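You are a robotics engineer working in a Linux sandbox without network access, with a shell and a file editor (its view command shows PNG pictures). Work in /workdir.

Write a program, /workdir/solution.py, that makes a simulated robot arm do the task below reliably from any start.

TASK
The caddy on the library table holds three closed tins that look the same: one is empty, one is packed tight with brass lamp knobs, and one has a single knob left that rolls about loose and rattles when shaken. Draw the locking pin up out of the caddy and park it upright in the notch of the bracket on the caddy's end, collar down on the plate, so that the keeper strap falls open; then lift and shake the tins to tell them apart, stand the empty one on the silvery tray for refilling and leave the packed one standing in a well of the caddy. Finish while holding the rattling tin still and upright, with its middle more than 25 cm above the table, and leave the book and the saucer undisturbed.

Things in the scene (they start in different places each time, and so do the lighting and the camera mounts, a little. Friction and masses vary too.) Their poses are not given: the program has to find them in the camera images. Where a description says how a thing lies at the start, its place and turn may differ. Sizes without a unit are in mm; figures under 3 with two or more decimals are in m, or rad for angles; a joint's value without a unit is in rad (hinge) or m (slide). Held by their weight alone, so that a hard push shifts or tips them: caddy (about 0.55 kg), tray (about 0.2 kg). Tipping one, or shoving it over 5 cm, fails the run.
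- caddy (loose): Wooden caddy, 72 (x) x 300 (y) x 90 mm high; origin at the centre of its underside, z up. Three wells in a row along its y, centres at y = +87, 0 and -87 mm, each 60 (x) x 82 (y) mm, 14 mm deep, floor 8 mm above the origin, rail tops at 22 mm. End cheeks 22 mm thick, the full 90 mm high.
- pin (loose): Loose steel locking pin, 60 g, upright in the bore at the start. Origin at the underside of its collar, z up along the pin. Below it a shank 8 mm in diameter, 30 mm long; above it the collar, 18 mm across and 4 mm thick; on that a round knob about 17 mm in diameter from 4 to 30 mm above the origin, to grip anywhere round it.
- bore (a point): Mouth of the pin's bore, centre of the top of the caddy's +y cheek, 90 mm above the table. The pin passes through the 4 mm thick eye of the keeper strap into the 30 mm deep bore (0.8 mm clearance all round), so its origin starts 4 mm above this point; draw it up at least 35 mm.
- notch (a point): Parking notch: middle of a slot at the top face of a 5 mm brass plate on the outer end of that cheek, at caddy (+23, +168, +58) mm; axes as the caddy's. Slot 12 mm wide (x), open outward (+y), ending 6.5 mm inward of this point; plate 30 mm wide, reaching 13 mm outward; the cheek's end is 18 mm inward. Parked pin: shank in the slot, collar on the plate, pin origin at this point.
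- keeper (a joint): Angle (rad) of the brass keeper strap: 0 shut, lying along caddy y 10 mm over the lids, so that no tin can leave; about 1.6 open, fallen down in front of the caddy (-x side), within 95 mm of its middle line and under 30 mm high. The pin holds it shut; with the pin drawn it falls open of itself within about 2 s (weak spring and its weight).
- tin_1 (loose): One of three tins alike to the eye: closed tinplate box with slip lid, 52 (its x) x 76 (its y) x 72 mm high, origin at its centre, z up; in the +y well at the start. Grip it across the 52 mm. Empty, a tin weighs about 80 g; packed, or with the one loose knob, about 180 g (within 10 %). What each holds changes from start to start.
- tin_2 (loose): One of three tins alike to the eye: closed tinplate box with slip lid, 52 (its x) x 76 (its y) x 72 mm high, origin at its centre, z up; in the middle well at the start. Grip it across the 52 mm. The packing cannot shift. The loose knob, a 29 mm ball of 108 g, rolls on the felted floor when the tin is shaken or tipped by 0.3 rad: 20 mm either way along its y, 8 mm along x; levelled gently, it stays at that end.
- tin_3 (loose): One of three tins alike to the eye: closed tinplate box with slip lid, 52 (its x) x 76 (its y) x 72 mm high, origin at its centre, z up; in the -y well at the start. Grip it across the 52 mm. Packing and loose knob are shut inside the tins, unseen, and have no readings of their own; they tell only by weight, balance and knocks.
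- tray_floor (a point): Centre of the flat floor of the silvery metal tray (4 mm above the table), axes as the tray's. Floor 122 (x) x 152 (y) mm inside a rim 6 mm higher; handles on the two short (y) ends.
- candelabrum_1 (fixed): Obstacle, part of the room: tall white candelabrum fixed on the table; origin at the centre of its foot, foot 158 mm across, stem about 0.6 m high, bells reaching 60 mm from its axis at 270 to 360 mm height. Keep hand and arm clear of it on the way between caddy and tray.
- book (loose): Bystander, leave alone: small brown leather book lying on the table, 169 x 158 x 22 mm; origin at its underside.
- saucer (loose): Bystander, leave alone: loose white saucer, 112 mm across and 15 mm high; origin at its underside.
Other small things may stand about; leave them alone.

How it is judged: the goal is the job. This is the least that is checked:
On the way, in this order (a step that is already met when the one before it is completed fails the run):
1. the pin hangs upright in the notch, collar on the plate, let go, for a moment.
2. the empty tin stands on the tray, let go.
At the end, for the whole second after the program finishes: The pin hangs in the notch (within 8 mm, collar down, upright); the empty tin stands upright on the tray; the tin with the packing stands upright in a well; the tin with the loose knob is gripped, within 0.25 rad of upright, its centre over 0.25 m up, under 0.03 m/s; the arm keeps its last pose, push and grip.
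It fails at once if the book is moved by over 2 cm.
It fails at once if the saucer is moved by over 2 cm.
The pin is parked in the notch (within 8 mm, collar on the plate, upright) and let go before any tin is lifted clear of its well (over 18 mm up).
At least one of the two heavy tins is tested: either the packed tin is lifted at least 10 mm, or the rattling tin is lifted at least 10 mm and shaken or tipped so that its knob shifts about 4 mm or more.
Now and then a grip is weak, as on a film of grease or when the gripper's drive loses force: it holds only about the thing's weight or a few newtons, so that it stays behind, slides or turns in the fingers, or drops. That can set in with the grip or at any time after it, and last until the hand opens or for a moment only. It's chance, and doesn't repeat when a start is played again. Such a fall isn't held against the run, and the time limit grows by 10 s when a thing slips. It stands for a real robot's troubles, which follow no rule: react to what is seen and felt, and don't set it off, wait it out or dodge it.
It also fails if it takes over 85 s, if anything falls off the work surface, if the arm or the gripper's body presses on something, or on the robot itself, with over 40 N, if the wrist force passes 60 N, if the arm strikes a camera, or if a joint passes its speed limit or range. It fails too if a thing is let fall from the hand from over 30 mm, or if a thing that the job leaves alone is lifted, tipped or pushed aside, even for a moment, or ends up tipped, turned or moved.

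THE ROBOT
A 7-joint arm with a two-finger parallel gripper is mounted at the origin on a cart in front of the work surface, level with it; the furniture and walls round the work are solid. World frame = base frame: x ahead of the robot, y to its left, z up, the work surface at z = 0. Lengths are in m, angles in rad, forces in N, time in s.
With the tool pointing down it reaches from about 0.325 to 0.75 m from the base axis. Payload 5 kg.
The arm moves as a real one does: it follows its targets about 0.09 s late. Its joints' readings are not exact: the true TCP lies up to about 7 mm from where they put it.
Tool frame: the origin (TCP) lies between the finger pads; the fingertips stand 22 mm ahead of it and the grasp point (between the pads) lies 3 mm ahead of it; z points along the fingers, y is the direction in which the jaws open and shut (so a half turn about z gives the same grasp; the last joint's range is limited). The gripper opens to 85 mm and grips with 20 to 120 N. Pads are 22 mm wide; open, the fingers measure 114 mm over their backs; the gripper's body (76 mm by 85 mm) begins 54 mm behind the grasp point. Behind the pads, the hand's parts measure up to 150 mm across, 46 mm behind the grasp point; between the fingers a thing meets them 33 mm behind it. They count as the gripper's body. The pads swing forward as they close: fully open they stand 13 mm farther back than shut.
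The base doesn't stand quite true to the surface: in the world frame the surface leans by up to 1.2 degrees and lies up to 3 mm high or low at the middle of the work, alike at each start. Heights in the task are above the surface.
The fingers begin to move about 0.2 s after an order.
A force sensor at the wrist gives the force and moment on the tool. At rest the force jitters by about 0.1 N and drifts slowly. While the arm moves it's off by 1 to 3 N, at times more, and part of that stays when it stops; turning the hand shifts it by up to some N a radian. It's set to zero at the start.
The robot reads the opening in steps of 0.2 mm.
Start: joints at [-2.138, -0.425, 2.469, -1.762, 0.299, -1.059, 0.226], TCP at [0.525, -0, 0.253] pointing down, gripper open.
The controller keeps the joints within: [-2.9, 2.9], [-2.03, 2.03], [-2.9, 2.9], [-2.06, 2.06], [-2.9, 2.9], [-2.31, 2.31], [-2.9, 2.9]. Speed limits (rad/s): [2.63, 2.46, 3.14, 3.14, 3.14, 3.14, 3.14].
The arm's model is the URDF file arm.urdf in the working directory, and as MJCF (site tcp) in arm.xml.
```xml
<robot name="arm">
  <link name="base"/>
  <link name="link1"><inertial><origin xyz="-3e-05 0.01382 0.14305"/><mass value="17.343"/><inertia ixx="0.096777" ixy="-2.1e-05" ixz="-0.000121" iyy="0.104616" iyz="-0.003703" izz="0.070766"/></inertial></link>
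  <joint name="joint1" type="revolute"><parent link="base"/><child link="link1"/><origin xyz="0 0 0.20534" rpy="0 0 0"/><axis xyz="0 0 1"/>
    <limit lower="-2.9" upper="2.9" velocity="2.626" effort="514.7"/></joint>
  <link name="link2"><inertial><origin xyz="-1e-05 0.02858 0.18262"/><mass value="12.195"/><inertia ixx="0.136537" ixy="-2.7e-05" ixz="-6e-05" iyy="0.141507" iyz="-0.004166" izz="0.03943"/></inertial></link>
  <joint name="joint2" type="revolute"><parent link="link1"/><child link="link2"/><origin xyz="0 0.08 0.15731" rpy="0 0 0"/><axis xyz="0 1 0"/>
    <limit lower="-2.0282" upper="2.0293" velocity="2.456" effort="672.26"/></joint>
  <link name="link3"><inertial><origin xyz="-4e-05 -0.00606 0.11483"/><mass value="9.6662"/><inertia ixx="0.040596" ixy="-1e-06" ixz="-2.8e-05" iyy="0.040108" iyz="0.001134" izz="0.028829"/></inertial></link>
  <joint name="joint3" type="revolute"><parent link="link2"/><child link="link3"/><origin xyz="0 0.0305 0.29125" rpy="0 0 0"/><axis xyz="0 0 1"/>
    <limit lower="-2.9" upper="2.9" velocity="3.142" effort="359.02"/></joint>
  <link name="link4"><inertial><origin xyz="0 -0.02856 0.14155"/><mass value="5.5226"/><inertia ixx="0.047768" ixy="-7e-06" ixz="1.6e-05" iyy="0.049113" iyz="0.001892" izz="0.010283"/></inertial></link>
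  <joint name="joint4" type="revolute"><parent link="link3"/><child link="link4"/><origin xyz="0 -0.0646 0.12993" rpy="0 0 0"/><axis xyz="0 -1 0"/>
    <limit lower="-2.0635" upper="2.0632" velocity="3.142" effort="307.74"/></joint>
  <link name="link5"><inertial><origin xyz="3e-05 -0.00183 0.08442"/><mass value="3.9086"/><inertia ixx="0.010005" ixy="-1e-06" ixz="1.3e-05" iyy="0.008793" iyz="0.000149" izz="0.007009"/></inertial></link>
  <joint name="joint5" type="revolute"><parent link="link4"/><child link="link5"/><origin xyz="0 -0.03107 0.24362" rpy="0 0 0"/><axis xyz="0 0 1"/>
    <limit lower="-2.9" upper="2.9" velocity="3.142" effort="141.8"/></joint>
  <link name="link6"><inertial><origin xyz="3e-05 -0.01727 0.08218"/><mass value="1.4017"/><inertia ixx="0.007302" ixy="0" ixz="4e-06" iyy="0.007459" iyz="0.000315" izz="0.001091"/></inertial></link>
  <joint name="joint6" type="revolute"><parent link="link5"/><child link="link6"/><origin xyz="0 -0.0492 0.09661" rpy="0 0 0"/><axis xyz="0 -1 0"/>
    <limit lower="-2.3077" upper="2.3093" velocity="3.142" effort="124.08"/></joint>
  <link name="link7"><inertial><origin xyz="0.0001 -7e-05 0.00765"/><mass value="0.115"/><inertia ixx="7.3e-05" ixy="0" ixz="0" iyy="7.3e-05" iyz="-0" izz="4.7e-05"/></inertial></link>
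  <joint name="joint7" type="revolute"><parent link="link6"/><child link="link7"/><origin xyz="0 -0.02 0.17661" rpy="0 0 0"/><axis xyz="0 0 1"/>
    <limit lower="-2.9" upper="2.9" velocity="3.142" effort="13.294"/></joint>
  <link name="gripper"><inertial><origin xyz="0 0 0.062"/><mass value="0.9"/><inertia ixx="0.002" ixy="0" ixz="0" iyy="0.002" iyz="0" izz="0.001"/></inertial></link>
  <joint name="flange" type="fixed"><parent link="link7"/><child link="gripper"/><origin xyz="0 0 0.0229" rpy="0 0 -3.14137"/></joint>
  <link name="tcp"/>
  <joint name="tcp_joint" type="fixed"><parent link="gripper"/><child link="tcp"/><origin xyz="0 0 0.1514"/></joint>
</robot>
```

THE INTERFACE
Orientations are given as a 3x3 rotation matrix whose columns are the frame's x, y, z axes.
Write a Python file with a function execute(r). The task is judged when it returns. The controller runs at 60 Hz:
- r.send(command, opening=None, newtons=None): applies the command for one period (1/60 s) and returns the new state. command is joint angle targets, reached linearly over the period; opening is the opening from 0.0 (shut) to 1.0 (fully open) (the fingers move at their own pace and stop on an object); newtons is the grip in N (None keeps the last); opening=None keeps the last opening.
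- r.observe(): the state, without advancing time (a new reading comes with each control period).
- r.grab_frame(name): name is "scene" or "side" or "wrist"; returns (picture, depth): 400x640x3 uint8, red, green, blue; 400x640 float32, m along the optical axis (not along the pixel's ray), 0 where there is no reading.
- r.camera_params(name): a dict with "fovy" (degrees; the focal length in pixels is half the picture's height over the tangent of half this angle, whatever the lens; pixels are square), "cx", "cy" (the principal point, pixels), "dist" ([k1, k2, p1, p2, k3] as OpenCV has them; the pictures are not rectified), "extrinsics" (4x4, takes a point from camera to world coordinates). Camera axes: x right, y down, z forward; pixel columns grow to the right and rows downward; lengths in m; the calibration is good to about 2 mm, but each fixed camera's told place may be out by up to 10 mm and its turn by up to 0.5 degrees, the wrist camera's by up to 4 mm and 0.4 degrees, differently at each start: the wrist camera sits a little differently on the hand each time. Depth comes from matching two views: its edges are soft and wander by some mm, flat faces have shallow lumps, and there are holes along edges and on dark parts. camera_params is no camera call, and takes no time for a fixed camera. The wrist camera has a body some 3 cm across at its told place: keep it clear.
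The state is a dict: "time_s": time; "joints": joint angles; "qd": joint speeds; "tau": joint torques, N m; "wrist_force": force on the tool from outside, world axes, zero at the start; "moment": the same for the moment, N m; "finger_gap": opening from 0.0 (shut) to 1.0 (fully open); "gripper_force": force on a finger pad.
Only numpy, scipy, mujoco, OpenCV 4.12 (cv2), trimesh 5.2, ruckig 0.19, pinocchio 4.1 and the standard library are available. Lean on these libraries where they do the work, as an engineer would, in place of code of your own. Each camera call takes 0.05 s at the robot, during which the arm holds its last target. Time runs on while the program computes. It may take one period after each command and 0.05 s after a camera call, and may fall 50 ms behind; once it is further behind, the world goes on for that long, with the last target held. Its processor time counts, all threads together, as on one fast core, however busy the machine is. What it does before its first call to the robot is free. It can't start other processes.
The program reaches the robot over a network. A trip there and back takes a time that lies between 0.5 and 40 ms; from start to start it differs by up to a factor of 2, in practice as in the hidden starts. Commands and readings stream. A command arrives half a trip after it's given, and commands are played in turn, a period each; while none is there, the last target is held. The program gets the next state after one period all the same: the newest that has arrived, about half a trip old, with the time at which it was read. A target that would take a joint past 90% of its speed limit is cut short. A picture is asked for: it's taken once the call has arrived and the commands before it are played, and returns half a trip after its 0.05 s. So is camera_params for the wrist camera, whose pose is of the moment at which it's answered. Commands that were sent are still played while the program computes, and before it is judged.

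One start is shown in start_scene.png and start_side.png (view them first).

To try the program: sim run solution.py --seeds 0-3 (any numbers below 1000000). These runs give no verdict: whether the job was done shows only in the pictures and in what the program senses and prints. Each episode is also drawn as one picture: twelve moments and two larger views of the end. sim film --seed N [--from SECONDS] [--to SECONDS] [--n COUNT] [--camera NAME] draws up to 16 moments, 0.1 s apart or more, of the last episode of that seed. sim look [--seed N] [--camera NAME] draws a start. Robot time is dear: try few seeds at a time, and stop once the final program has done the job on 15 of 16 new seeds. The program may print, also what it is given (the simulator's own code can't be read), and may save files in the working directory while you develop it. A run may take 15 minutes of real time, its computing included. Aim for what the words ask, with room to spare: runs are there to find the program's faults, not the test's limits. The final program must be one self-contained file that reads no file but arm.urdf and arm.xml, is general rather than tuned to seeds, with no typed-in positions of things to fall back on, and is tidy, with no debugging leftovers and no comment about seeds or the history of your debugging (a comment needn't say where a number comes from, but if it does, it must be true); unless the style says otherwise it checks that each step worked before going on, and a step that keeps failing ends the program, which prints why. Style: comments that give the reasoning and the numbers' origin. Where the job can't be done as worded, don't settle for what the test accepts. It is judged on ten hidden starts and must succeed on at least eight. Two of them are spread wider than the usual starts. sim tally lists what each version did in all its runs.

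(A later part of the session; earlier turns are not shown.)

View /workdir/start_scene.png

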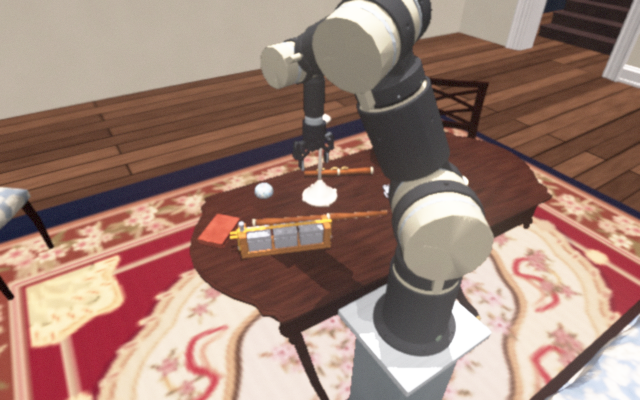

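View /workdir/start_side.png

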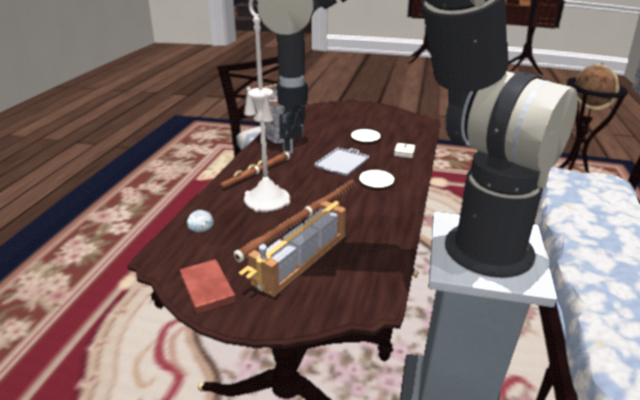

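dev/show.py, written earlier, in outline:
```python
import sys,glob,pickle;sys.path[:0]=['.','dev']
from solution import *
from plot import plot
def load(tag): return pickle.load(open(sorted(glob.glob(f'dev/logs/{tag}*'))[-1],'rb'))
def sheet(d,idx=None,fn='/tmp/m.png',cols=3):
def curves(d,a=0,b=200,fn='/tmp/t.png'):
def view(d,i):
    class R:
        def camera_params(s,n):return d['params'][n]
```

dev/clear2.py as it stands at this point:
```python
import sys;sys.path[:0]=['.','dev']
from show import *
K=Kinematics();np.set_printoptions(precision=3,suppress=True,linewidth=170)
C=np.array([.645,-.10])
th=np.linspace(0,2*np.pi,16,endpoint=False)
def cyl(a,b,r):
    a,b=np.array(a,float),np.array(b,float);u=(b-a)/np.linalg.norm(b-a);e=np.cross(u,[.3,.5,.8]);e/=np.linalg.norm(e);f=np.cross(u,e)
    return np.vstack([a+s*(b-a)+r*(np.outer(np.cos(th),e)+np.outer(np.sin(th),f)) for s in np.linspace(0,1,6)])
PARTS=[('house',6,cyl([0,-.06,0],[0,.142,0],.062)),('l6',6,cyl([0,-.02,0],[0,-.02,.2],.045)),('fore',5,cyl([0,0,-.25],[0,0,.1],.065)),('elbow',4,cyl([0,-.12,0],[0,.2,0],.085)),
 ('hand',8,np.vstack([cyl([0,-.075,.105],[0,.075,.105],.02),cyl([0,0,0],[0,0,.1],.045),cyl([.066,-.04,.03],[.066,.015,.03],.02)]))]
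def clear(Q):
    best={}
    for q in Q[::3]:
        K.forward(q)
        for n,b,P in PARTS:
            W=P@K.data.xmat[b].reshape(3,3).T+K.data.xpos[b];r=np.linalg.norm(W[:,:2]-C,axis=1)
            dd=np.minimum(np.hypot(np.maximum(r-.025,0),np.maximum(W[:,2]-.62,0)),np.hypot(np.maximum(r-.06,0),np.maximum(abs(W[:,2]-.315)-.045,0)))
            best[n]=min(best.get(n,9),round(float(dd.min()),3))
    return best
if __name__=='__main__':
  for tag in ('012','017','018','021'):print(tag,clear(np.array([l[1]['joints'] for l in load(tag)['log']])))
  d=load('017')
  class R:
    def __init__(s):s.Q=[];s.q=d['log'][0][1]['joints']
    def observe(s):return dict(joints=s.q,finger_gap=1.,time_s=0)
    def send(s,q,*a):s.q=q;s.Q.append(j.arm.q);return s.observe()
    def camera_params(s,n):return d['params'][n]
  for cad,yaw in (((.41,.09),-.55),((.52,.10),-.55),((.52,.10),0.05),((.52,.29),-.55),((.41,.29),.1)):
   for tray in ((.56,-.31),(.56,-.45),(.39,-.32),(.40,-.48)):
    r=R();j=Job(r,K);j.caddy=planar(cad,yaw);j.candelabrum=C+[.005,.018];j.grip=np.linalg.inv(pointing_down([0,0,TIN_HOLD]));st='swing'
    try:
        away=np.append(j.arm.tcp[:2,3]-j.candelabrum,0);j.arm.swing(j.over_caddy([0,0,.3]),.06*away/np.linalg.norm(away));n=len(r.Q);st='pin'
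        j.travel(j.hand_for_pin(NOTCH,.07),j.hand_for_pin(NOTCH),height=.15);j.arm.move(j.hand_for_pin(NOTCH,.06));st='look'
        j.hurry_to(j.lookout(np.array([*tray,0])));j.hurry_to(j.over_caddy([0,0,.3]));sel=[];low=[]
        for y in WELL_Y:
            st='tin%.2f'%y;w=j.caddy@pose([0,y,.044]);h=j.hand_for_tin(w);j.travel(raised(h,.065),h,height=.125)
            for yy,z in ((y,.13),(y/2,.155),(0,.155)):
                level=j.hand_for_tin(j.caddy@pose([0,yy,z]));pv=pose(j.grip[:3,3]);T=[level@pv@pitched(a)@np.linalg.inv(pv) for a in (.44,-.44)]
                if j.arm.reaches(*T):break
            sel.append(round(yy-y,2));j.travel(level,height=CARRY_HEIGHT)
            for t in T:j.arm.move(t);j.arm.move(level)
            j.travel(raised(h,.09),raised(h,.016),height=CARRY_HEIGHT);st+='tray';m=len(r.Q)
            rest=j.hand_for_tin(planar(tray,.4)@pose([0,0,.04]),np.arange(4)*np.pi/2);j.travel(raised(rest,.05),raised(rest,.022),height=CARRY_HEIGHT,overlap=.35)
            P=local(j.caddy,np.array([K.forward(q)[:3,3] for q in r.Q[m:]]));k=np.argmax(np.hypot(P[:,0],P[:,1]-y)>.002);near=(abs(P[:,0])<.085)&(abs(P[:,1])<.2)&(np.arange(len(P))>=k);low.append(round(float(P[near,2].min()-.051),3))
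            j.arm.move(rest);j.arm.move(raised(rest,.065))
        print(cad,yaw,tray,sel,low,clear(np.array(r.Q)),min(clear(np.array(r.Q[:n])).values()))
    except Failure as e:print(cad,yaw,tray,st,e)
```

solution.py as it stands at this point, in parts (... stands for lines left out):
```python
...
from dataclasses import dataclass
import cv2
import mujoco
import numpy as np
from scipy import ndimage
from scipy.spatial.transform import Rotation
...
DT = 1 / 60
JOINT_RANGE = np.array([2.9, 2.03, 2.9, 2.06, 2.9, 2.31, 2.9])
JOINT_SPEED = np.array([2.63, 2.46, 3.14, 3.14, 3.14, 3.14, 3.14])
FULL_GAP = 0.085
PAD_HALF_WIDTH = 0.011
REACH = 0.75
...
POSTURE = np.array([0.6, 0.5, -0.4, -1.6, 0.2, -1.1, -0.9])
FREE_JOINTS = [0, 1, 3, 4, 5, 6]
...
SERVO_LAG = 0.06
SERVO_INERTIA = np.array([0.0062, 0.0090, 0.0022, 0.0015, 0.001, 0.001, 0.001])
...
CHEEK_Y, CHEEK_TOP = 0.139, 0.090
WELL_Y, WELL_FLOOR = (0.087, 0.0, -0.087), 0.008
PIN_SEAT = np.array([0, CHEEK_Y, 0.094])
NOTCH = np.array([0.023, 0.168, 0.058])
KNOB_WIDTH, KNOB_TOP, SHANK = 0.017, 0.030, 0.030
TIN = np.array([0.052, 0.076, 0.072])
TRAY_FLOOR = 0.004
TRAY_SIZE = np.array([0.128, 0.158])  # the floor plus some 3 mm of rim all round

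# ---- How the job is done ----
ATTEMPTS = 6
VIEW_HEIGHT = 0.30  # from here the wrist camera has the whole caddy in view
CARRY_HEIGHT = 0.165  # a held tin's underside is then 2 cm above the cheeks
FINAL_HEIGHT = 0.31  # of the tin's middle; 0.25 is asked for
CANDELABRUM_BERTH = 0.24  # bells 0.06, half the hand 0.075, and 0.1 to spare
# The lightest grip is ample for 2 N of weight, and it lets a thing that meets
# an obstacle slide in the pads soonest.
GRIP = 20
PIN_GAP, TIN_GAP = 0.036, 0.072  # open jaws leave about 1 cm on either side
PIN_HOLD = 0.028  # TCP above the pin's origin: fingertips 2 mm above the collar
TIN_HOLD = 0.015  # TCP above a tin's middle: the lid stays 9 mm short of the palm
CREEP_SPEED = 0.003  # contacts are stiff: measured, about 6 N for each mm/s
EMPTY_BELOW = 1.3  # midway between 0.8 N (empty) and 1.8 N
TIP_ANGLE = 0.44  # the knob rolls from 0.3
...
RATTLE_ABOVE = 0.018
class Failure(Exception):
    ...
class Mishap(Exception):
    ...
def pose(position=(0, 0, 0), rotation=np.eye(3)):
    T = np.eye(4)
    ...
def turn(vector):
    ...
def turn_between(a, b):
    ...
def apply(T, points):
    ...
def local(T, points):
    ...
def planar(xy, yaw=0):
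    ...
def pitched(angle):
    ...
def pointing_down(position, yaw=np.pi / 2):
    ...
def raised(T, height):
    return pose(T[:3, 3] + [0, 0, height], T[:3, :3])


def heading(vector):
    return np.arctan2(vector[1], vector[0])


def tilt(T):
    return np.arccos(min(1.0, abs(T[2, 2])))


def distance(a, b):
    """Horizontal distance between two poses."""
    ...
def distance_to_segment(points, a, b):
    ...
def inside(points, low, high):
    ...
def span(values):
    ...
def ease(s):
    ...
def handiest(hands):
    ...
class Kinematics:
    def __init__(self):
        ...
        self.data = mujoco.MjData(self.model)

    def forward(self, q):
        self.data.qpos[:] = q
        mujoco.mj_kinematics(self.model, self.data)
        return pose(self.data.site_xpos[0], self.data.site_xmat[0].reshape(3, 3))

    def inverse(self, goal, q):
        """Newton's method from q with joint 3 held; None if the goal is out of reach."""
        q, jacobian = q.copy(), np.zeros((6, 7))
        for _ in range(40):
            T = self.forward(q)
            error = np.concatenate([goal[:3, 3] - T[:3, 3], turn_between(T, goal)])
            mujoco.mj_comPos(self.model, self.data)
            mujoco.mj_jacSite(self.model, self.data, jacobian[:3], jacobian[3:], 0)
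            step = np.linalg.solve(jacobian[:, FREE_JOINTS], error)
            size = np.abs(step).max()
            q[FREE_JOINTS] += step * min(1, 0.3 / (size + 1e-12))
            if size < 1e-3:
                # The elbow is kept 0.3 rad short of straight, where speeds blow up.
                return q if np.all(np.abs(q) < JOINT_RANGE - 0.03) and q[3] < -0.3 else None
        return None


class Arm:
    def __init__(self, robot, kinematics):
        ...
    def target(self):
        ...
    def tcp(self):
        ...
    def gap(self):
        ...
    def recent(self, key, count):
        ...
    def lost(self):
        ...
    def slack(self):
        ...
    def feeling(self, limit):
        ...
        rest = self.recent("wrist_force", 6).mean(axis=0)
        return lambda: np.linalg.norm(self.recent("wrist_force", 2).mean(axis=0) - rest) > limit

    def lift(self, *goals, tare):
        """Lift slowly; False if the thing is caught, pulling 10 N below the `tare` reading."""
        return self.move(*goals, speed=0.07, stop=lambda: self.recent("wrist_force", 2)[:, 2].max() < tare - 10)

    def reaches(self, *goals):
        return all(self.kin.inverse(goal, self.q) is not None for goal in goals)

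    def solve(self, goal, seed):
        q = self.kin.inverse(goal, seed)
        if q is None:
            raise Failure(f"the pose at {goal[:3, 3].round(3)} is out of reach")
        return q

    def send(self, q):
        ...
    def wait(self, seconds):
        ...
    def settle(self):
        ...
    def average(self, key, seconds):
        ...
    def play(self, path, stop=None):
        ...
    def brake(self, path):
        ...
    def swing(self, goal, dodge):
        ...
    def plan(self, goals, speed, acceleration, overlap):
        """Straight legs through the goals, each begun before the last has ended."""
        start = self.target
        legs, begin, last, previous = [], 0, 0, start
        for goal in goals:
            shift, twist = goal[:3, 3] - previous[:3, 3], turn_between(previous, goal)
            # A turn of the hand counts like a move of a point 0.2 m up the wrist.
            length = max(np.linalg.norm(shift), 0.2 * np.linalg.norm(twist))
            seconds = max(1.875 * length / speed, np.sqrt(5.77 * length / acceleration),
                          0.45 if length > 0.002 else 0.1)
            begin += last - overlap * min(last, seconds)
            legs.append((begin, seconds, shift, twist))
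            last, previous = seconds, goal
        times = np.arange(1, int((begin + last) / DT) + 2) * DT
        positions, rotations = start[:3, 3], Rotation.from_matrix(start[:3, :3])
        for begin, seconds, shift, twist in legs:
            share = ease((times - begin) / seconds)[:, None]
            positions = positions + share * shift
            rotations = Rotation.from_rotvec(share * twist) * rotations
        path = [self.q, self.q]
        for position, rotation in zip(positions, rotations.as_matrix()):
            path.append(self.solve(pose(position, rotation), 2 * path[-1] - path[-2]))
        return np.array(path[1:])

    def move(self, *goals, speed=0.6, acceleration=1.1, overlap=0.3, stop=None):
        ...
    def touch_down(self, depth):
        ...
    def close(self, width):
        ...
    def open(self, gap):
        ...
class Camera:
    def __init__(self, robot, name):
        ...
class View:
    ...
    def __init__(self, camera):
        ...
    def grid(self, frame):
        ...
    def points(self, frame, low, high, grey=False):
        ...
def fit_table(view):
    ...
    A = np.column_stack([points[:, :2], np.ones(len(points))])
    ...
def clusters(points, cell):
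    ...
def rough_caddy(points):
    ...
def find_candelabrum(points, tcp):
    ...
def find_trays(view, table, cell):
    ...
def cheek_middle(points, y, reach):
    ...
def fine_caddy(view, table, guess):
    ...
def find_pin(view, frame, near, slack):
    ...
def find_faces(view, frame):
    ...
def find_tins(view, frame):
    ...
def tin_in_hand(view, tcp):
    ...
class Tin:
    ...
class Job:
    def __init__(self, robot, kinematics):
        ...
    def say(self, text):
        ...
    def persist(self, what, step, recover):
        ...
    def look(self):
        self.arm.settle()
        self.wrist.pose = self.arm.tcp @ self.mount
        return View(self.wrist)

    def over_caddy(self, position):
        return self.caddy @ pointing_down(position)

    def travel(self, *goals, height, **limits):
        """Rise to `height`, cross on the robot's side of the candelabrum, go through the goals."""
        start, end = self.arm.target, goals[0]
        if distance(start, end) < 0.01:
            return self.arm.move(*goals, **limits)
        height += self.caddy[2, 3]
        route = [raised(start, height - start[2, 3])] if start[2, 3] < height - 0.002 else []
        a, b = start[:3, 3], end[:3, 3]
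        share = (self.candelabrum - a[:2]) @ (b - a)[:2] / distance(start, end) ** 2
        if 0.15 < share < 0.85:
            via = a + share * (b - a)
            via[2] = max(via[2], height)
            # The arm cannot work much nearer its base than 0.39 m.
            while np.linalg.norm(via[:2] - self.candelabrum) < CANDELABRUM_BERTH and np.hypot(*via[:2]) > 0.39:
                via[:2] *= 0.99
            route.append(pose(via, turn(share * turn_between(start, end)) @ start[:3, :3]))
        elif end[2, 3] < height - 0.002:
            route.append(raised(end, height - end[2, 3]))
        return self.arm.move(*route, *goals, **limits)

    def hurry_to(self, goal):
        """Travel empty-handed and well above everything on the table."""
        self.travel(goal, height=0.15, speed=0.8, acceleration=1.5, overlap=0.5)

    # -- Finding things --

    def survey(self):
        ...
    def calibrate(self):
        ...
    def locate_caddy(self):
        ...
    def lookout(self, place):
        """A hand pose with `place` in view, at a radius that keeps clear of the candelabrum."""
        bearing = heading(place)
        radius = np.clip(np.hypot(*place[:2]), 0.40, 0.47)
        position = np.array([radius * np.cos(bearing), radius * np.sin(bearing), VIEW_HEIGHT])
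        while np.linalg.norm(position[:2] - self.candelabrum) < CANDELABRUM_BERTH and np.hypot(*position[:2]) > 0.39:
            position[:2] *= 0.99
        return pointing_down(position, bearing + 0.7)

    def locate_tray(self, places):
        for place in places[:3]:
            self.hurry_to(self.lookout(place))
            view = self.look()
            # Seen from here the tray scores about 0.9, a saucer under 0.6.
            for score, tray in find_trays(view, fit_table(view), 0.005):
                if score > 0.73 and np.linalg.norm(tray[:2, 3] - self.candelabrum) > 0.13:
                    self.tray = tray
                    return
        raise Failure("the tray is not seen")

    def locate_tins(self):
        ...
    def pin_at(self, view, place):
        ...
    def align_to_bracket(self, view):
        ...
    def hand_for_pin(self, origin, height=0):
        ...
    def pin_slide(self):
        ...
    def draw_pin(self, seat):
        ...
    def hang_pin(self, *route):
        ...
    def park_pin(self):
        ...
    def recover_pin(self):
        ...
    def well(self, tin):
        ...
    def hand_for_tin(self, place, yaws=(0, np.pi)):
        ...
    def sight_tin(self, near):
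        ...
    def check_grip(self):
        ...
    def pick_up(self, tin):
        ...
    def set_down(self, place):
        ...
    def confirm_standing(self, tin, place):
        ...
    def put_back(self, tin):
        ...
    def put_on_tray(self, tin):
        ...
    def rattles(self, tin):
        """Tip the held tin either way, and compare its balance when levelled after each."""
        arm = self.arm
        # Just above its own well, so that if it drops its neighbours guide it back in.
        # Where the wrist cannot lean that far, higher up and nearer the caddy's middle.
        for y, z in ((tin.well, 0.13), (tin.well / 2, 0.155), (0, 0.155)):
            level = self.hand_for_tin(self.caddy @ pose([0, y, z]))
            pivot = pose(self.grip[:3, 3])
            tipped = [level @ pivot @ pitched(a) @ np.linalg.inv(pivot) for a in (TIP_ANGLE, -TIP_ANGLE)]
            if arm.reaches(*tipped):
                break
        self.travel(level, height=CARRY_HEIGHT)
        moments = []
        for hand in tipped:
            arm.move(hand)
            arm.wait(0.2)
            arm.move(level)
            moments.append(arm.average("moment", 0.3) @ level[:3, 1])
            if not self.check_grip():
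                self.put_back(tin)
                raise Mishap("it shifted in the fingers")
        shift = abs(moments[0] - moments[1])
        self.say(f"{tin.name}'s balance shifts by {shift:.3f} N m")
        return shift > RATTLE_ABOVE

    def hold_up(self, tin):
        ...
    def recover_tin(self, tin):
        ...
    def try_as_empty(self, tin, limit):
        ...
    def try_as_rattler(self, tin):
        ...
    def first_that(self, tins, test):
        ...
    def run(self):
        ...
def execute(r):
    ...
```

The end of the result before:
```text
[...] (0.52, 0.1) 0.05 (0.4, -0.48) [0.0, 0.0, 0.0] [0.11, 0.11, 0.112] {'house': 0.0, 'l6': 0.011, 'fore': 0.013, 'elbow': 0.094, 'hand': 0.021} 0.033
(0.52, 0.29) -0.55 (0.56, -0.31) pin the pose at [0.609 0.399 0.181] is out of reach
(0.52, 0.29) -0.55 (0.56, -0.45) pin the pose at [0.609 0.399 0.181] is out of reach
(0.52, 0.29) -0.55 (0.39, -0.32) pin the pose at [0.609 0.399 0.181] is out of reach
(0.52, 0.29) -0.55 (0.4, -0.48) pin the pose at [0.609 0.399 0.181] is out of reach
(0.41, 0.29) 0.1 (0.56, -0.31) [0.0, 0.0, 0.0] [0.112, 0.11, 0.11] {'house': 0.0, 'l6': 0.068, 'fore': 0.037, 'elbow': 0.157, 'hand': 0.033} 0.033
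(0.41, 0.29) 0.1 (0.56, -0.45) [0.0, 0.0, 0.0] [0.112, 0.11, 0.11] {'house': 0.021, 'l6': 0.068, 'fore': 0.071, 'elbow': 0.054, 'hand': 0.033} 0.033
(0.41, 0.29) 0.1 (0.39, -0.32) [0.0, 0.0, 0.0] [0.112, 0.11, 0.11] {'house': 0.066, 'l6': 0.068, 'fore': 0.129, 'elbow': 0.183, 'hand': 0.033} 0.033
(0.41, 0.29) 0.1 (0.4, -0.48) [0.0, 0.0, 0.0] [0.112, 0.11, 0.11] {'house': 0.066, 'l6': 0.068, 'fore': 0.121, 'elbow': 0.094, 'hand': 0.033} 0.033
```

```bash
cd /workdir; cat > dev/clear3.py <<'E'
import sys;sys.path[:0]=['.','dev']
from clear2 import *
for q3 in (-.8,-.4,0,.4,.8,1.2):
  print('q3',q3,' x:',np.arange(.38,.6,.04))
  for y in np.arange(0,-.5,-.06):
    row=[]
    for z in (.055,.165):
      for x in np.arange(.38,.6,.04):
        q=POSTURE.copy();q[2]=q3;q[0]=np.arctan2(y,x)-q3*.7;q=K.inverse(pointing_down([x,y,z],np.arctan2(y,x)+1),q)
        row.append('   -' if q is None else '%4d'%(1e3*min(clear([q]).values())))
      row.append(' |')
    print('%5.2f'%y,''.join(row))
E
python dev/clear3.py
```

```text
q3 -0.8  x: [0.38 0.42 0.46 0.5  0.54 0.58]
 0.00  148 124  95  63  32   4 | 154 118  85  57  40  14 |
-0.06   85  72  53  33   7   0 | 146 108  74  46   7   0 |
-0.12   45  21   6   4   0   0 | 100  71  46  18   0   0 |
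-0.18   51  12   0   0   0   0 |  79  41   3   0   0   0 |
-0.24   76  42  10   0   0   0 | 111  77  45  15   0   0 |
-0.30  103  73  45  21   3   1 | 141 110  81  53  29  12 |
-0.36  118 115  92  73  58  50 | 159 145 121 100  83  73 |
-0.42   76  69  64  60  57  52 | 111 108 102  83  63  46 |
-0.48   59  48  40  38  40   - |  89  83  78  62   -   - |
q3 -0.4  x: [0.38 0.42 0.46 0.5  0.54 0.58]
 0.00  167 129  91  55  26   4 | 154 118  85  57  40  15 |
-0.06  137 106  72  41   8   0 | 146 108  74  46   8   0 |
-0.12   88  66  41  15   2   0 | 131  93  55  18   0   0 |
-0.18   57  29   4   0   0   0 | 104  68  36   9   0   0 |
-0.24   72  37   6   0   0   0 | 101  67  35   9   0   0 |
-0.30  110  79  51  24   1   0 | 143 113  86  60  37  17 |
-0.36  144 117  92  70  53  43 | 177 154 128 103  83  70 |
-0.42  113 110 109 104  90  66 | 150 140 130 120 110  90 |
-0.48   99  89  83  72  48   - | 123 112  99  88  77   - |
q3 0  x: [0.38 0.42 0.46 0.5  0.54 0.58]
 0.00    - 118  83  52  26   7 |   - 118  85  57  40  14 |
-0.06    - 110  72  37   4   0 | 146 108  74  45   8   0 |
-0.12    - 105  67  33   3   0 | 131  93  55  18   0   0 |
-0.18  112  80  47  17   2   0 | 130  92  54  18   0   0 |
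-0.24   88  54  24   4   0   0 | 116  80  44   8   0   0 |
-0.30  103  73  44  21   4   0 | 134 103  76  56  39  23 |
-0.36  146 120  97  76  57  41 | 178 155 132 111  92  74 |
-0.42  160 146 135 122 108  97 | 205 188 170 152 136 117 |
-0.48  155 137 121 104  89  65 | 181 161 142 123 101   - |
q3 0.4  x: [0.38 0.42 0.46 0.5  0.54 0.58]
 0.00    -   -   -  61  35  14 |   -   -  85  57  40  15 |
-0.06    -   -   -  31   4   0 |   -   -  74  46   8   0 |
-0.12    -   -  72  37   3   0 |   -  93  55  18   0   0 |
-0.18    -   -  79  42   7   0 |   -  92  54  18   0   0 |
-0.24    - 104  67  34   4   0 | 140 107  72  37   3   0 |
-0.30  127  92  58  29   4   0 | 141 109  77  49  31  22 |
-0.36  144 115  90  70  57  46 | 173 146 123 106  93  81 |
-0.42  186 164 144 129 114 100 | 216 195 175 160 148 132 |
-0.48  228 207 186 163 137 107 | 249 227 204 178 149   - |
q3 0.8  x: [0.38 0.42 0.46 0.5  0.54 0.58]
 0.00    -   -   -   -  40  15 |   -   -   -  57  40  14 |
-0.06    -   -   -   -   4   0 |   -   -   -  45   8   0 |
-0.12    -   -   -  31   2   0 |   -   -  55  18   0   0 |
-0.18    -   -   -  53  21   0 |   -   -  54  18   0   0 |
-0.24    -   - 100  63  29   4 |   - 118  84  51  21   0 |
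-0.30    - 132  94  57  24   4 | 158 127  95  62  31  14 |
-0.36  168 134 103  74  54  41 | 178 149 122  99  85  79 |
-0.42  190 163 140 122 111 105 | 217 193 173 158 149 139 |
-0.48  232 212 195 183 172 159 | 259 239 222 207 197 170 |
q3 1.2  x: [0.38 0.42 0.46 0.5  0.54 0.58]
 0.00    -   -   -   -   -  14 |   -   -   -   -  40  15 |
-0.06    -   -   -   -   -   0 |   -   -   -   -   8   0 |
-0.12    -   -   -   -   2   0 |   -   -   -  18   0   0 |
-0.18    -   -   -   -  21   0 |   -   -   -  18   0   0 |
-0.24    -   -   -  80  45  14 |   -   -  84  51  21   1 |
-0.30    -   - 128  90  51  15 |   - 147 118  89  53  18 |
-0.36    - 164 129  94  64  43 | 194 165 136 108  84  71 |
-0.42  209 179 150 125 107 100 | 223 197 173 153 140 138 |
-0.48  238 213 192 177 169 163 | 263 242 224 208 196 189 |
```

```bash
cd /workdir; python - <<'E'
s=open('solution.py').read()
def rep(a,b):
    global s
    assert s.count(a)==1,a
    s=s.replace(a,b)
a=s.index("    def travel");b=s.index("    def hurry_to")
s=s[:a]+'''    def travel(self, *goals, height, **limits):
        """Rise to `height`, cross on the robot's side of the candelabrum, go through the goals."""
        start, end = self.arm.target, goals[0]
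        if distance(start, end) < 0.01:
            return self.arm.move(*goals, **limits)
        height += self.caddy[2, 3]
        route = [raised(start, height - start[2, 3])] if start[2, 3] < height - 0.002 else []
        first, last = heading(start[:3, 3]), heading(end[:3, 3])
        # The wrist sticks out 0.16 m to the left, so the hand has to stay inside
        # not only abreast of the candelabrum but for 0.45 rad to the right of it.
        gates = heading(self.candelabrum) - np.array([0, 0.45])
        shares = sorted(s for s in (gates - first) / (last - first + 1e-9) if 0.03 < s < 0.97)
        for share in shares:
            position = np.append(self.inner_radius() * direction(first + share * (last - first)),
                                 max(height, start[2, 3] + share * (end[2, 3] - start[2, 3])))
            route.append(pose(position, turn(share * turn_between(start, end)) @ start[:3, :3]))
        if not shares and end[2, 3] < height - 0.002:
            route.append(raised(end, height - end[2, 3]))
        return self.arm.move(*route, *goals, **limits)

'''+s[b:]
rep('''    def travel(''','''    def inner_radius(self):
        """The distance from the base at which to pass the candelabrum; the elbow needs 0.38 m."""
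        return np.clip(np.linalg.norm(self.candelabrum) - CANDELABRUM_BERTH, 0.38, 0.47)

    def has_room(self, hand):
        """Can the arm take this pose with its wrist, 62 mm in radius, 5 cm clear of the stem?"""
        q = self.arm.kin.inverse(hand, self.arm.q)
        return q is not None and distance_to_segment(self.candelabrum, *self.arm.kin.wrist_ends(q)[:, :2]) > 0.125

    def travel(''')
rep('''    def inverse(self''','''    def wrist_ends(self, q):
        """The ends of joint 6's housing, as measured in the depth pictures."""
        self.forward(q)
        link = self.data.body("link6")
        return link.xpos + np.outer([-0.06, 0.142], link.xmat.reshape(3, 3)[:, 1])

    def inverse(self''')
rep('''    def reaches(self, *goals):
        return all(self.kin.inverse(goal, self.q) is not None for goal in goals)

''','')
rep("            if arm.reaches(*tipped):\n                break\n","            if all(self.has_room(hand) for hand in tipped):\n                break\n        else:\n            raise Failure(\"there is no room to tip the tin\")\n")
rep("for y, z in ((tin.well, 0.13), (tin.well / 2, 0.155), (0, 0.155)):","for y, z in ((tin.well, 0.13), (tin.well / 2, 0.155), (0, 0.155), (-tin.well, 0.155)):")
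rep("def tilt(T):","def direction(angle):\n    return np.array([np.cos(angle), np.sin(angle)])\n\n\ndef tilt(T):")
a=s.index("        bearing = heading(place)");b=s.index("    def locate_tray")
s=s[:a]+'''        bearing = heading(place)
        radius = 0.47 if heading(self.candelabrum) - bearing > 0.5 else self.inner_radius()
        return pointing_down(np.append(radius * direction(bearing), VIEW_HEIGHT), bearing + 0.7)

'''+s[b:]
rep("CANDELABRUM_BERTH = 0.24 ","CANDELABRUM_BERTH = 0.25 ");rep("and 0.1 to spare","and the rest to spare")
rep("kept 0.3 rad short","kept 0.2 rad short");rep("q[3] < -0.3","q[3] < -0.2")
rep('''            begin += last - overlap * min(last, seconds)
''','''            # Legs that run much the same way overlap more, which keeps the speed even.
            course = shift / (np.linalg.norm(shift) + 1e-9)
            begin += last - max(overlap, 0.6 * (course @ last_course)) * min(last, seconds)
''')
rep("legs, begin, last, previous = [], 0, 0, start","legs, begin, last, last_course, previous = [], 0, 0, np.zeros(3), start")
rep("last, previous = seconds, goal","last, last_course, previous = seconds, course, goal")
open('solution.py','w').write(s)
c=open('dev/clear2.py').read()
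c=c.replace("j.arm.reaches(*T)","all(map(j.has_room,T))").replace("(0,.155)):","(0,.155),(-y,.155)):").replace("(.56,-.31)","(.55,-.34)").replace("(.52,.29),-.55","(.51,.28),-.55").replace("  for tag in ('012','017','018','021'):print","  for tag in ():print")
c=c.replace("low.append(round(float(P[near,2].min()-.051),3))","low.append((round(float(P[near,2].min()-.051),3),round(len(P)/60,1)))")
open('dev/clear2.py','w').write(c)
E
python dev/clear2.py
```

```text
(0.41, 0.09) -0.55 (0.55, -0.34) [0.0, 0.0, 0.04] [(0.11, 2.7), (0.109, 2.5), (0.11, 2.4)] {'house': 0.0, 'l6': 0.068, 'fore': 0.047, 'elbow': 0.146, 'hand': 0.033} 0.033
(0.41, 0.09) -0.55 (0.56, -0.45) [0.0, 0.0, 0.04] [(0.11, 3.2), (0.109, 3.0), (0.11, 3.1)] {'house': 0.066, 'l6': 0.068, 'fore': 0.131, 'elbow': 0.054, 'hand': 0.033} 0.033
(0.41, 0.09) -0.55 (0.39, -0.32) [0.0, 0.0, 0.04] [(0.11, 2.7), (0.109, 2.6), (0.11, 2.6)] {'house': 0.066, 'l6': 0.068, 'fore': 0.131, 'elbow': 0.183, 'hand': 0.033} 0.033
(0.41, 0.09) -0.55 (0.4, -0.48) [0.0, 0.0, 0.04] [(0.11, 2.9), (0.109, 2.8), (0.11, 2.9)] {'house': 0.066, 'l6': 0.068, 'fore': 0.131, 'elbow': 0.094, 'hand': 0.033} 0.033
(0.52, 0.1) -0.55 (0.55, -0.34) [0.0, 0.0, 0.0] [(0.11, 2.9), (0.11, 2.7), (0.109, 2.5)] {'house': 0.0, 'l6': 0.068, 'fore': 0.047, 'elbow': 0.146, 'hand': 0.033} 0.033
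(0.52, 0.1) -0.55 (0.56, -0.45) [0.0, 0.0, 0.0] [(0.11, 3.3), (0.11, 3.1), (0.109, 3.0)] {'house': 0.061, 'l6': 0.068, 'fore': 0.128, 'elbow': 0.054, 'hand': 0.033} 0.033
(0.52, 0.1) -0.55 (0.39, -0.32) [0.0, 0.0, 0.0] [(0.11, 2.9), (0.11, 2.7), (0.109, 2.6)] {'house': 0.061, 'l6': 0.068, 'fore': 0.128, 'elbow': 0.183, 'hand': 0.033} 0.033
(0.52, 0.1) -0.55 (0.4, -0.48) [0.0, 0.0, 0.0] [(0.11, 3.1), (0.11, 2.9), (0.109, 2.8)] {'house': 0.061, 'l6': 0.068, 'fore': 0.128, 'elbow': 0.094, 'hand': 0.033} 0.033
(0.52, 0.1) 0.05 (0.55, -0.34) [0.0, -0.0, 0.17] [(0.11, 2.8), (0.11, 2.7), (0.109, 2.6)] {'house': 0.0, 'l6': 0.05, 'fore': 0.047, 'elbow': 0.146, 'hand': 0.033} 0.033
(0.52, 0.1) 0.05 (0.56, -0.45) [0.0, -0.0, 0.17] [(0.11, 3.3), (0.11, 3.1), (0.109, 3.1)] {'house': 0.039, 'l6': 0.05, 'fore': 0.064, 'elbow': 0.054, 'hand': 0.033} 0.033
(0.52, 0.1) 0.05 (0.39, -0.32) [0.0, -0.0, 0.17] [(0.11, 2.8), (0.11, 2.7), (0.109, 2.7)] {'house': 0.039, 'l6': 0.05, 'fore': 0.064, 'elbow': 0.183, 'hand': 0.033} 0.033
(0.52, 0.1) 0.05 (0.4, -0.48) [0.0, -0.0, 0.17] [(0.11, 3.0), (0.11, 2.9), (0.109, 2.9)] {'house': 0.039, 'l6': 0.05, 'fore': 0.064, 'elbow': 0.094, 'hand': 0.033} 0.033
(0.51, 0.28) -0.55 (0.55, -0.34) pin the pose at [0.616 0.409 0.157] is out of reach
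(0.51, 0.28) -0.55 (0.56, -0.45) pin the pose at [0.616 0.409 0.157] is out of reach
(0.51, 0.28) -0.55 (0.39, -0.32) pin the pose at [0.616 0.409 0.157] is out of reach
(0.51, 0.28) -0.55 (0.4, -0.48) pin the pose at [0.616 0.409 0.157] is out of reach
(0.41, 0.29) 0.1 (0.55, -0.34) [0.0, 0.0, 0.0] [(0.112, 2.9), (0.11, 2.7), (0.11, 2.6)] {'house': 0.0, 'l6': 0.068, 'fore': 0.047, 'elbow': 0.146, 'hand': 0.033} 0.033
(0.41, 0.29) 0.1 (0.56, -0.45) [0.0, 0.0, 0.0] [(0.112, 3.6), (0.11, 3.5), (0.11, 3.3)] {'house': 0.066, 'l6': 0.068, 'fore': 0.131, 'elbow': 0.054, 'hand': 0.033} 0.033
(0.41, 0.29) 0.1 (0.39, -0.32) [0.0, 0.0, 0.0] [(0.112, 3.2), (0.11, 3.0), (0.11, 2.8)] {'house': 0.066, 'l6': 0.068, 'fore': 0.131, 'elbow': 0.183, 'hand': 0.033} 0.033
(0.41, 0.29) 0.1 (0.4, -0.48) [0.0, 0.0, 0.0] [(0.112, 3.4), (0.11, 3.2), (0.11, 3.0)] {'house': 0.066, 'l6': 0.068, 'fore': 0.131, 'elbow': 0.094, 'hand': 0.033} 0.033
```

```bash
cd /workdir; python - <<'E'
s=open('solution.py').read()
a='''        shares = sorted(s for s in (gates - first) / (last - first + 1e-9) if 0.03 < s < 0.97)
'''
b='''        shares = np.sort(np.clip((gates - first) / (last - first + 1e-9), 0, 1))
        if shares[0] == shares[1] or distance(start, end) < 0.15:
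            shares = []
'''
assert a in s
s=s.replace(a,b).replace("if not shares and end","if len(shares) == 0 and end")
open('solution.py','w').write(s)
E
python dev/clear2.py | grep -- -0.34
cat > dev/inject.py <<'E'

# dev only: let go on purpose, once, to exercise the recoveries
import os
_orig_send=Arm.send
def _mk(spec):
    st={'t':None,'done':False,'until':0}
    name,delay=spec
    orig=getattr(Job,name)
    def hooked(self,*a,**k):
        if st['t'] is None: st['t']=self.arm.states[-1]['time_s']+delay
        return orig(self,*a,**k)
    setattr(Job,name,hooked)
    def send(self,q):
        t=self.states[-1]['time_s']
        if st['t'] is not None and st['t']-.2<=t<st['t']+.1:
            if not st['done']:print('INJECT',name,delay,round(t,1));st['done']=True
            self.states.append(self.robot.send(q,(self.held_width or .05)/FULL_GAP+.07,GRIP))
        else:_orig_send(self,q)
    Arm.send=send
_ex0=execute
def execute(r):
    key=int(abs(r.camera_params('side')['extrinsics'][0,3])*1e5)
    _mk(SPECS[key]);_ex0(r)
E
cat > dev/goi.sh <<'E'
cd /workdir; (cat solution.py; echo "SPECS=$2"; cat dev/inject.py dev/wrap.py) > dev/injected.py; sim run dev/injected.py --seeds $1 | grep -vE "grip \[.?.?0(\.|\.000.?.?) +.?0(\.|\.000.?) +.?0(\.|\.000.?) *\]|touched True|tray error|bracket"
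E
bash dev/goi.sh 5-8 "{19833:('rattles',1.35),17297:('put_on_tray',1.5),17282:('put_on_tray',2.1),19921:('rattles',0.6)}"
```

```text
(0.41, 0.09) -0.55 (0.55, -0.34) [0.0, 0.0, 0.04] [(0.11, 3.0), (0.109, 2.9), (0.11, 2.9)] {'house': 0.031, 'l6': 0.068, 'fore': 0.077, 'elbow': 0.146, 'hand': 0.033} 0.033
(0.52, 0.1) -0.55 (0.55, -0.34) [0.0, 0.0, 0.0] [(0.11, 3.2), (0.11, 3.0), (0.109, 2.9)] {'house': 0.031, 'l6': 0.068, 'fore': 0.077, 'elbow': 0.146, 'hand': 0.033} 0.033
(0.52, 0.1) 0.05 (0.55, -0.34) [0.0, -0.0, 0.17] [(0.11, 3.1), (0.11, 3.0), (0.109, 3.0)] {'house': 0.031, 'l6': 0.05, 'fore': 0.064, 'elbow': 0.146, 'hand': 0.033} 0.033
(0.51, 0.28) -0.55 (0.55, -0.34) pin the pose at [0.616 0.409 0.157] is out of reach
(0.41, 0.29) 0.1 (0.55, -0.34) [0.0, 0.0, 0.0] [(0.112, 3.5), (0.11, 3.3), (0.11, 3.1)] {'house': 0.031, 'l6': 0.068, 'fore': 0.077, 'elbow': 0.146, 'hand': 0.033} 0.033
seed 5: ran (49.68 s, 0.14 s of it while the program computed)
  peaks (forces smoothed over 0.04 s; joint_speed as a share of its limit): {'wrist_N': 19.22, 'joint_speed': 0.69}
  printed:
      5.9 s  pin [0.     0.139  0.0949] slide 0.0006
      9.9 s  the pin is parked
     15.6 s  tin 1 seen [0.0012 0.0011 0.0015] was [-0.0003 -0.0003  0.0003] [-0.008 -0.004  0.008]
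     18.6 s  tin 1 weighs 1.86 N
     21.8 s  tin 2 seen [0.0003 0.0007 0.0012] was [0.0005 0.0004 0.0002] [-0.005 -0.003  0.003]
     24.8 s  tin 2 weighs 0.95 N
     28.1 s  grip [0.0001 0.0002 0.0061] 0.011
     30.2 s  tin 2 is empty and stands on the tray
     32.2 s  tin 3 seen [-0.0006  0.0011  0.0008] was [ 0.0012 -0.0006  0.0002] [ 0.003 -0.004  0.004]
     35.2 s  tin 3 weighs 1.90 N
    INJECT rattles 1.35 36.3
     37.2 s  tin 3: it left the fingers
     38.5 s  tin 3 seen [0.0028 0.0049 0.0076] was [0.0028 0.0046 0.0075] [ 0.198 -0.045  0.009]
     41.5 s  tin 3 weighs 1.81 N
     47.0 s  tin 3's balance shifts by 0.042 N m
     48.3 s  tin 3 rattles and is held up
    log 026_19833
seed 6: ran (27.58 s, 0.16 s of it while the program computed)
  peaks (forces smoothed over 0.04 s; joint_speed as a share of its limit): {'wrist_N': 14.55, 'joint_speed': 0.69}
  printed:
      6.0 s  pin [0.     0.139  0.0949] slide 0.0004
      9.8 s  the pin is parked
     15.3 s  tin 1 seen [0.0022 0.0016 0.0021] was [-0.0004  0.0003  0.0004] [-0.008 -0.001  0.007]
     18.3 s  tin 1 weighs 0.89 N
    INJECT put_on_tray 1.5 19.6
     20.5 s  tin 1: it left the fingers
     26.2 s  stopped: tin 1 has fallen and is not seen standing anywhere
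    log 024_17297
seed 7: ran (36.16 s, 0.16 s of it while the program computed)
  peaks (forces smoothed over 0.04 s; joint_speed as a share of its limit): {'wrist_N': 16.62, 'joint_speed': 0.7}
  printed:
      6.0 s  pin [0.     0.139  0.0947] slide 0.0007
     10.1 s  the pin is parked
     16.0 s  tin 1 seen [0.002  0.0017 0.0014] was [0.0004 0.0001 0.0001] [-0.008 -0.003  0.006]
     19.0 s  tin 1 weighs 1.73 N
     22.3 s  tin 2 seen [0.0001 0.0017 0.0007] was [0.0001 0.0005 0.    ] [-0.005 -0.002  0.002]
     25.3 s  tin 2 weighs 0.52 N
    INJECT put_on_tray 2.1 27.2
     28.2 s  tin 2: it left the fingers
     34.7 s  stopped: tin 2 has fallen and is not seen standing anywhere
    log 025_17282
seed 8: ran (64.23 s, 0.16 s of it while the program computed)
  peaks (forces smoothed over 0.04 s; joint_speed as a share of its limit): {'wrist_N': 19.4, 'joint_speed': 0.7}
  printed:
      6.1 s  pin [0.     0.139  0.0946] slide 0.0008
     10.3 s  the pin is parked
     16.1 s  tin 1 seen [0.0007 0.0017 0.0009] was [-0.0005  0.      0.0001] [-2.800e-02  3.000e-03  3.141e+00]
     18.8 s  tin 1 weighs 0.94 N
     25.2 s  tin 1 is empty and stands on the tray
     28.4 s  tin 3 seen [-0.0014  0.001  -0.0002] was [ 0.0003 -0.0002 -0.0001] [-0.029 -0.013  3.137]
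     31.5 s  tin 3 weighs 1.78 N
    INJECT rattles 0.6 31.9
     32.8 s  tin 3: it left the fingers
     34.5 s  tin 3 seen [ 0.0022 -0.0013 -0.0002] was [ 0.0022 -0.0022 -0.0007] [-0.029 -0.01   3.138]
     37.6 s  tin 3 weighs 1.89 N
     42.9 s  tin 3's balance shifts by 0.002 N m
     47.1 s  tin 2 seen [-0.0001  0.0013  0.0005] was [0.0008 0.0005 0.    ] [-2.500e-02 -1.000e-03  3.139e+00]
     50.2 s  grip [0.0001 0.0001 0.0068] 0.009
     52.4 s  tin 2: it is not coming with the hand
     53.0 s  tin 2 seen [-0.      0.0021  0.0005] was [0.0002 0.002  0.0004] [-2.600e-02 -1.000e-03  3.131e+00]
     56.2 s  tin 2 weighs 1.93 N
     61.5 s  tin 2's balance shifts by 0.046 N m
     62.8 s  tin 2 rattles and is held up
    log 027_19921
seed 5 drawn, picture: /workdir/pics/film_34_5.png
seed 6 drawn, picture: /workdir/pics/film_34_6.png
seed 7 drawn, picture: /workdir/pics/film_34_7.png
seed 8 drawn, picture: /workdir/pics/film_34_8.png
4 run
```

```bash
cd /workdir; python - <<'E'
import sys;sys.path[:0]=['.','dev']
from show import *
ims=[]
for tag in ('024','025'):
    d=load(tag);ims.append(np.hstack([f[1][0][...,::-1] for f in d['frames'][-3:]]))
cv2.imwrite('/tmp/m.png',np.vstack(ims))
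E
sim film --seed 6 --from 19.3 --to 21.5 --n 12 --camera side
```

View /tmp/m.png

```text
picture: /workdir/pics/part_2_6.png
```

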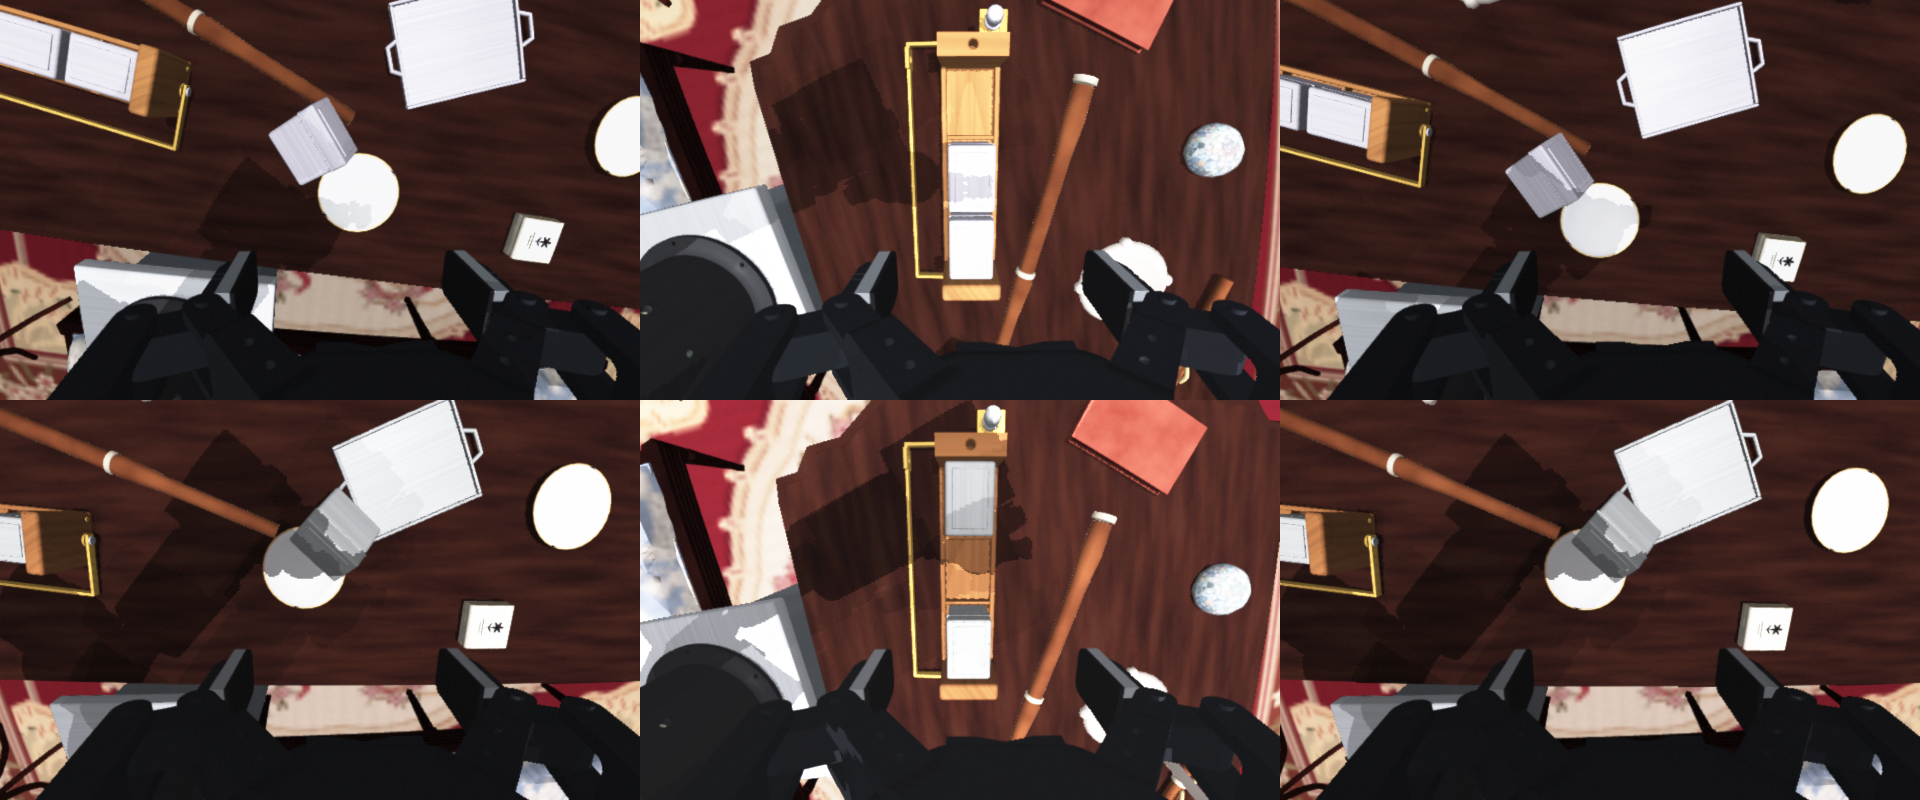

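```bash
cd /workdir; python dev/show.py 025 15 27
```

View /tmp/t.png

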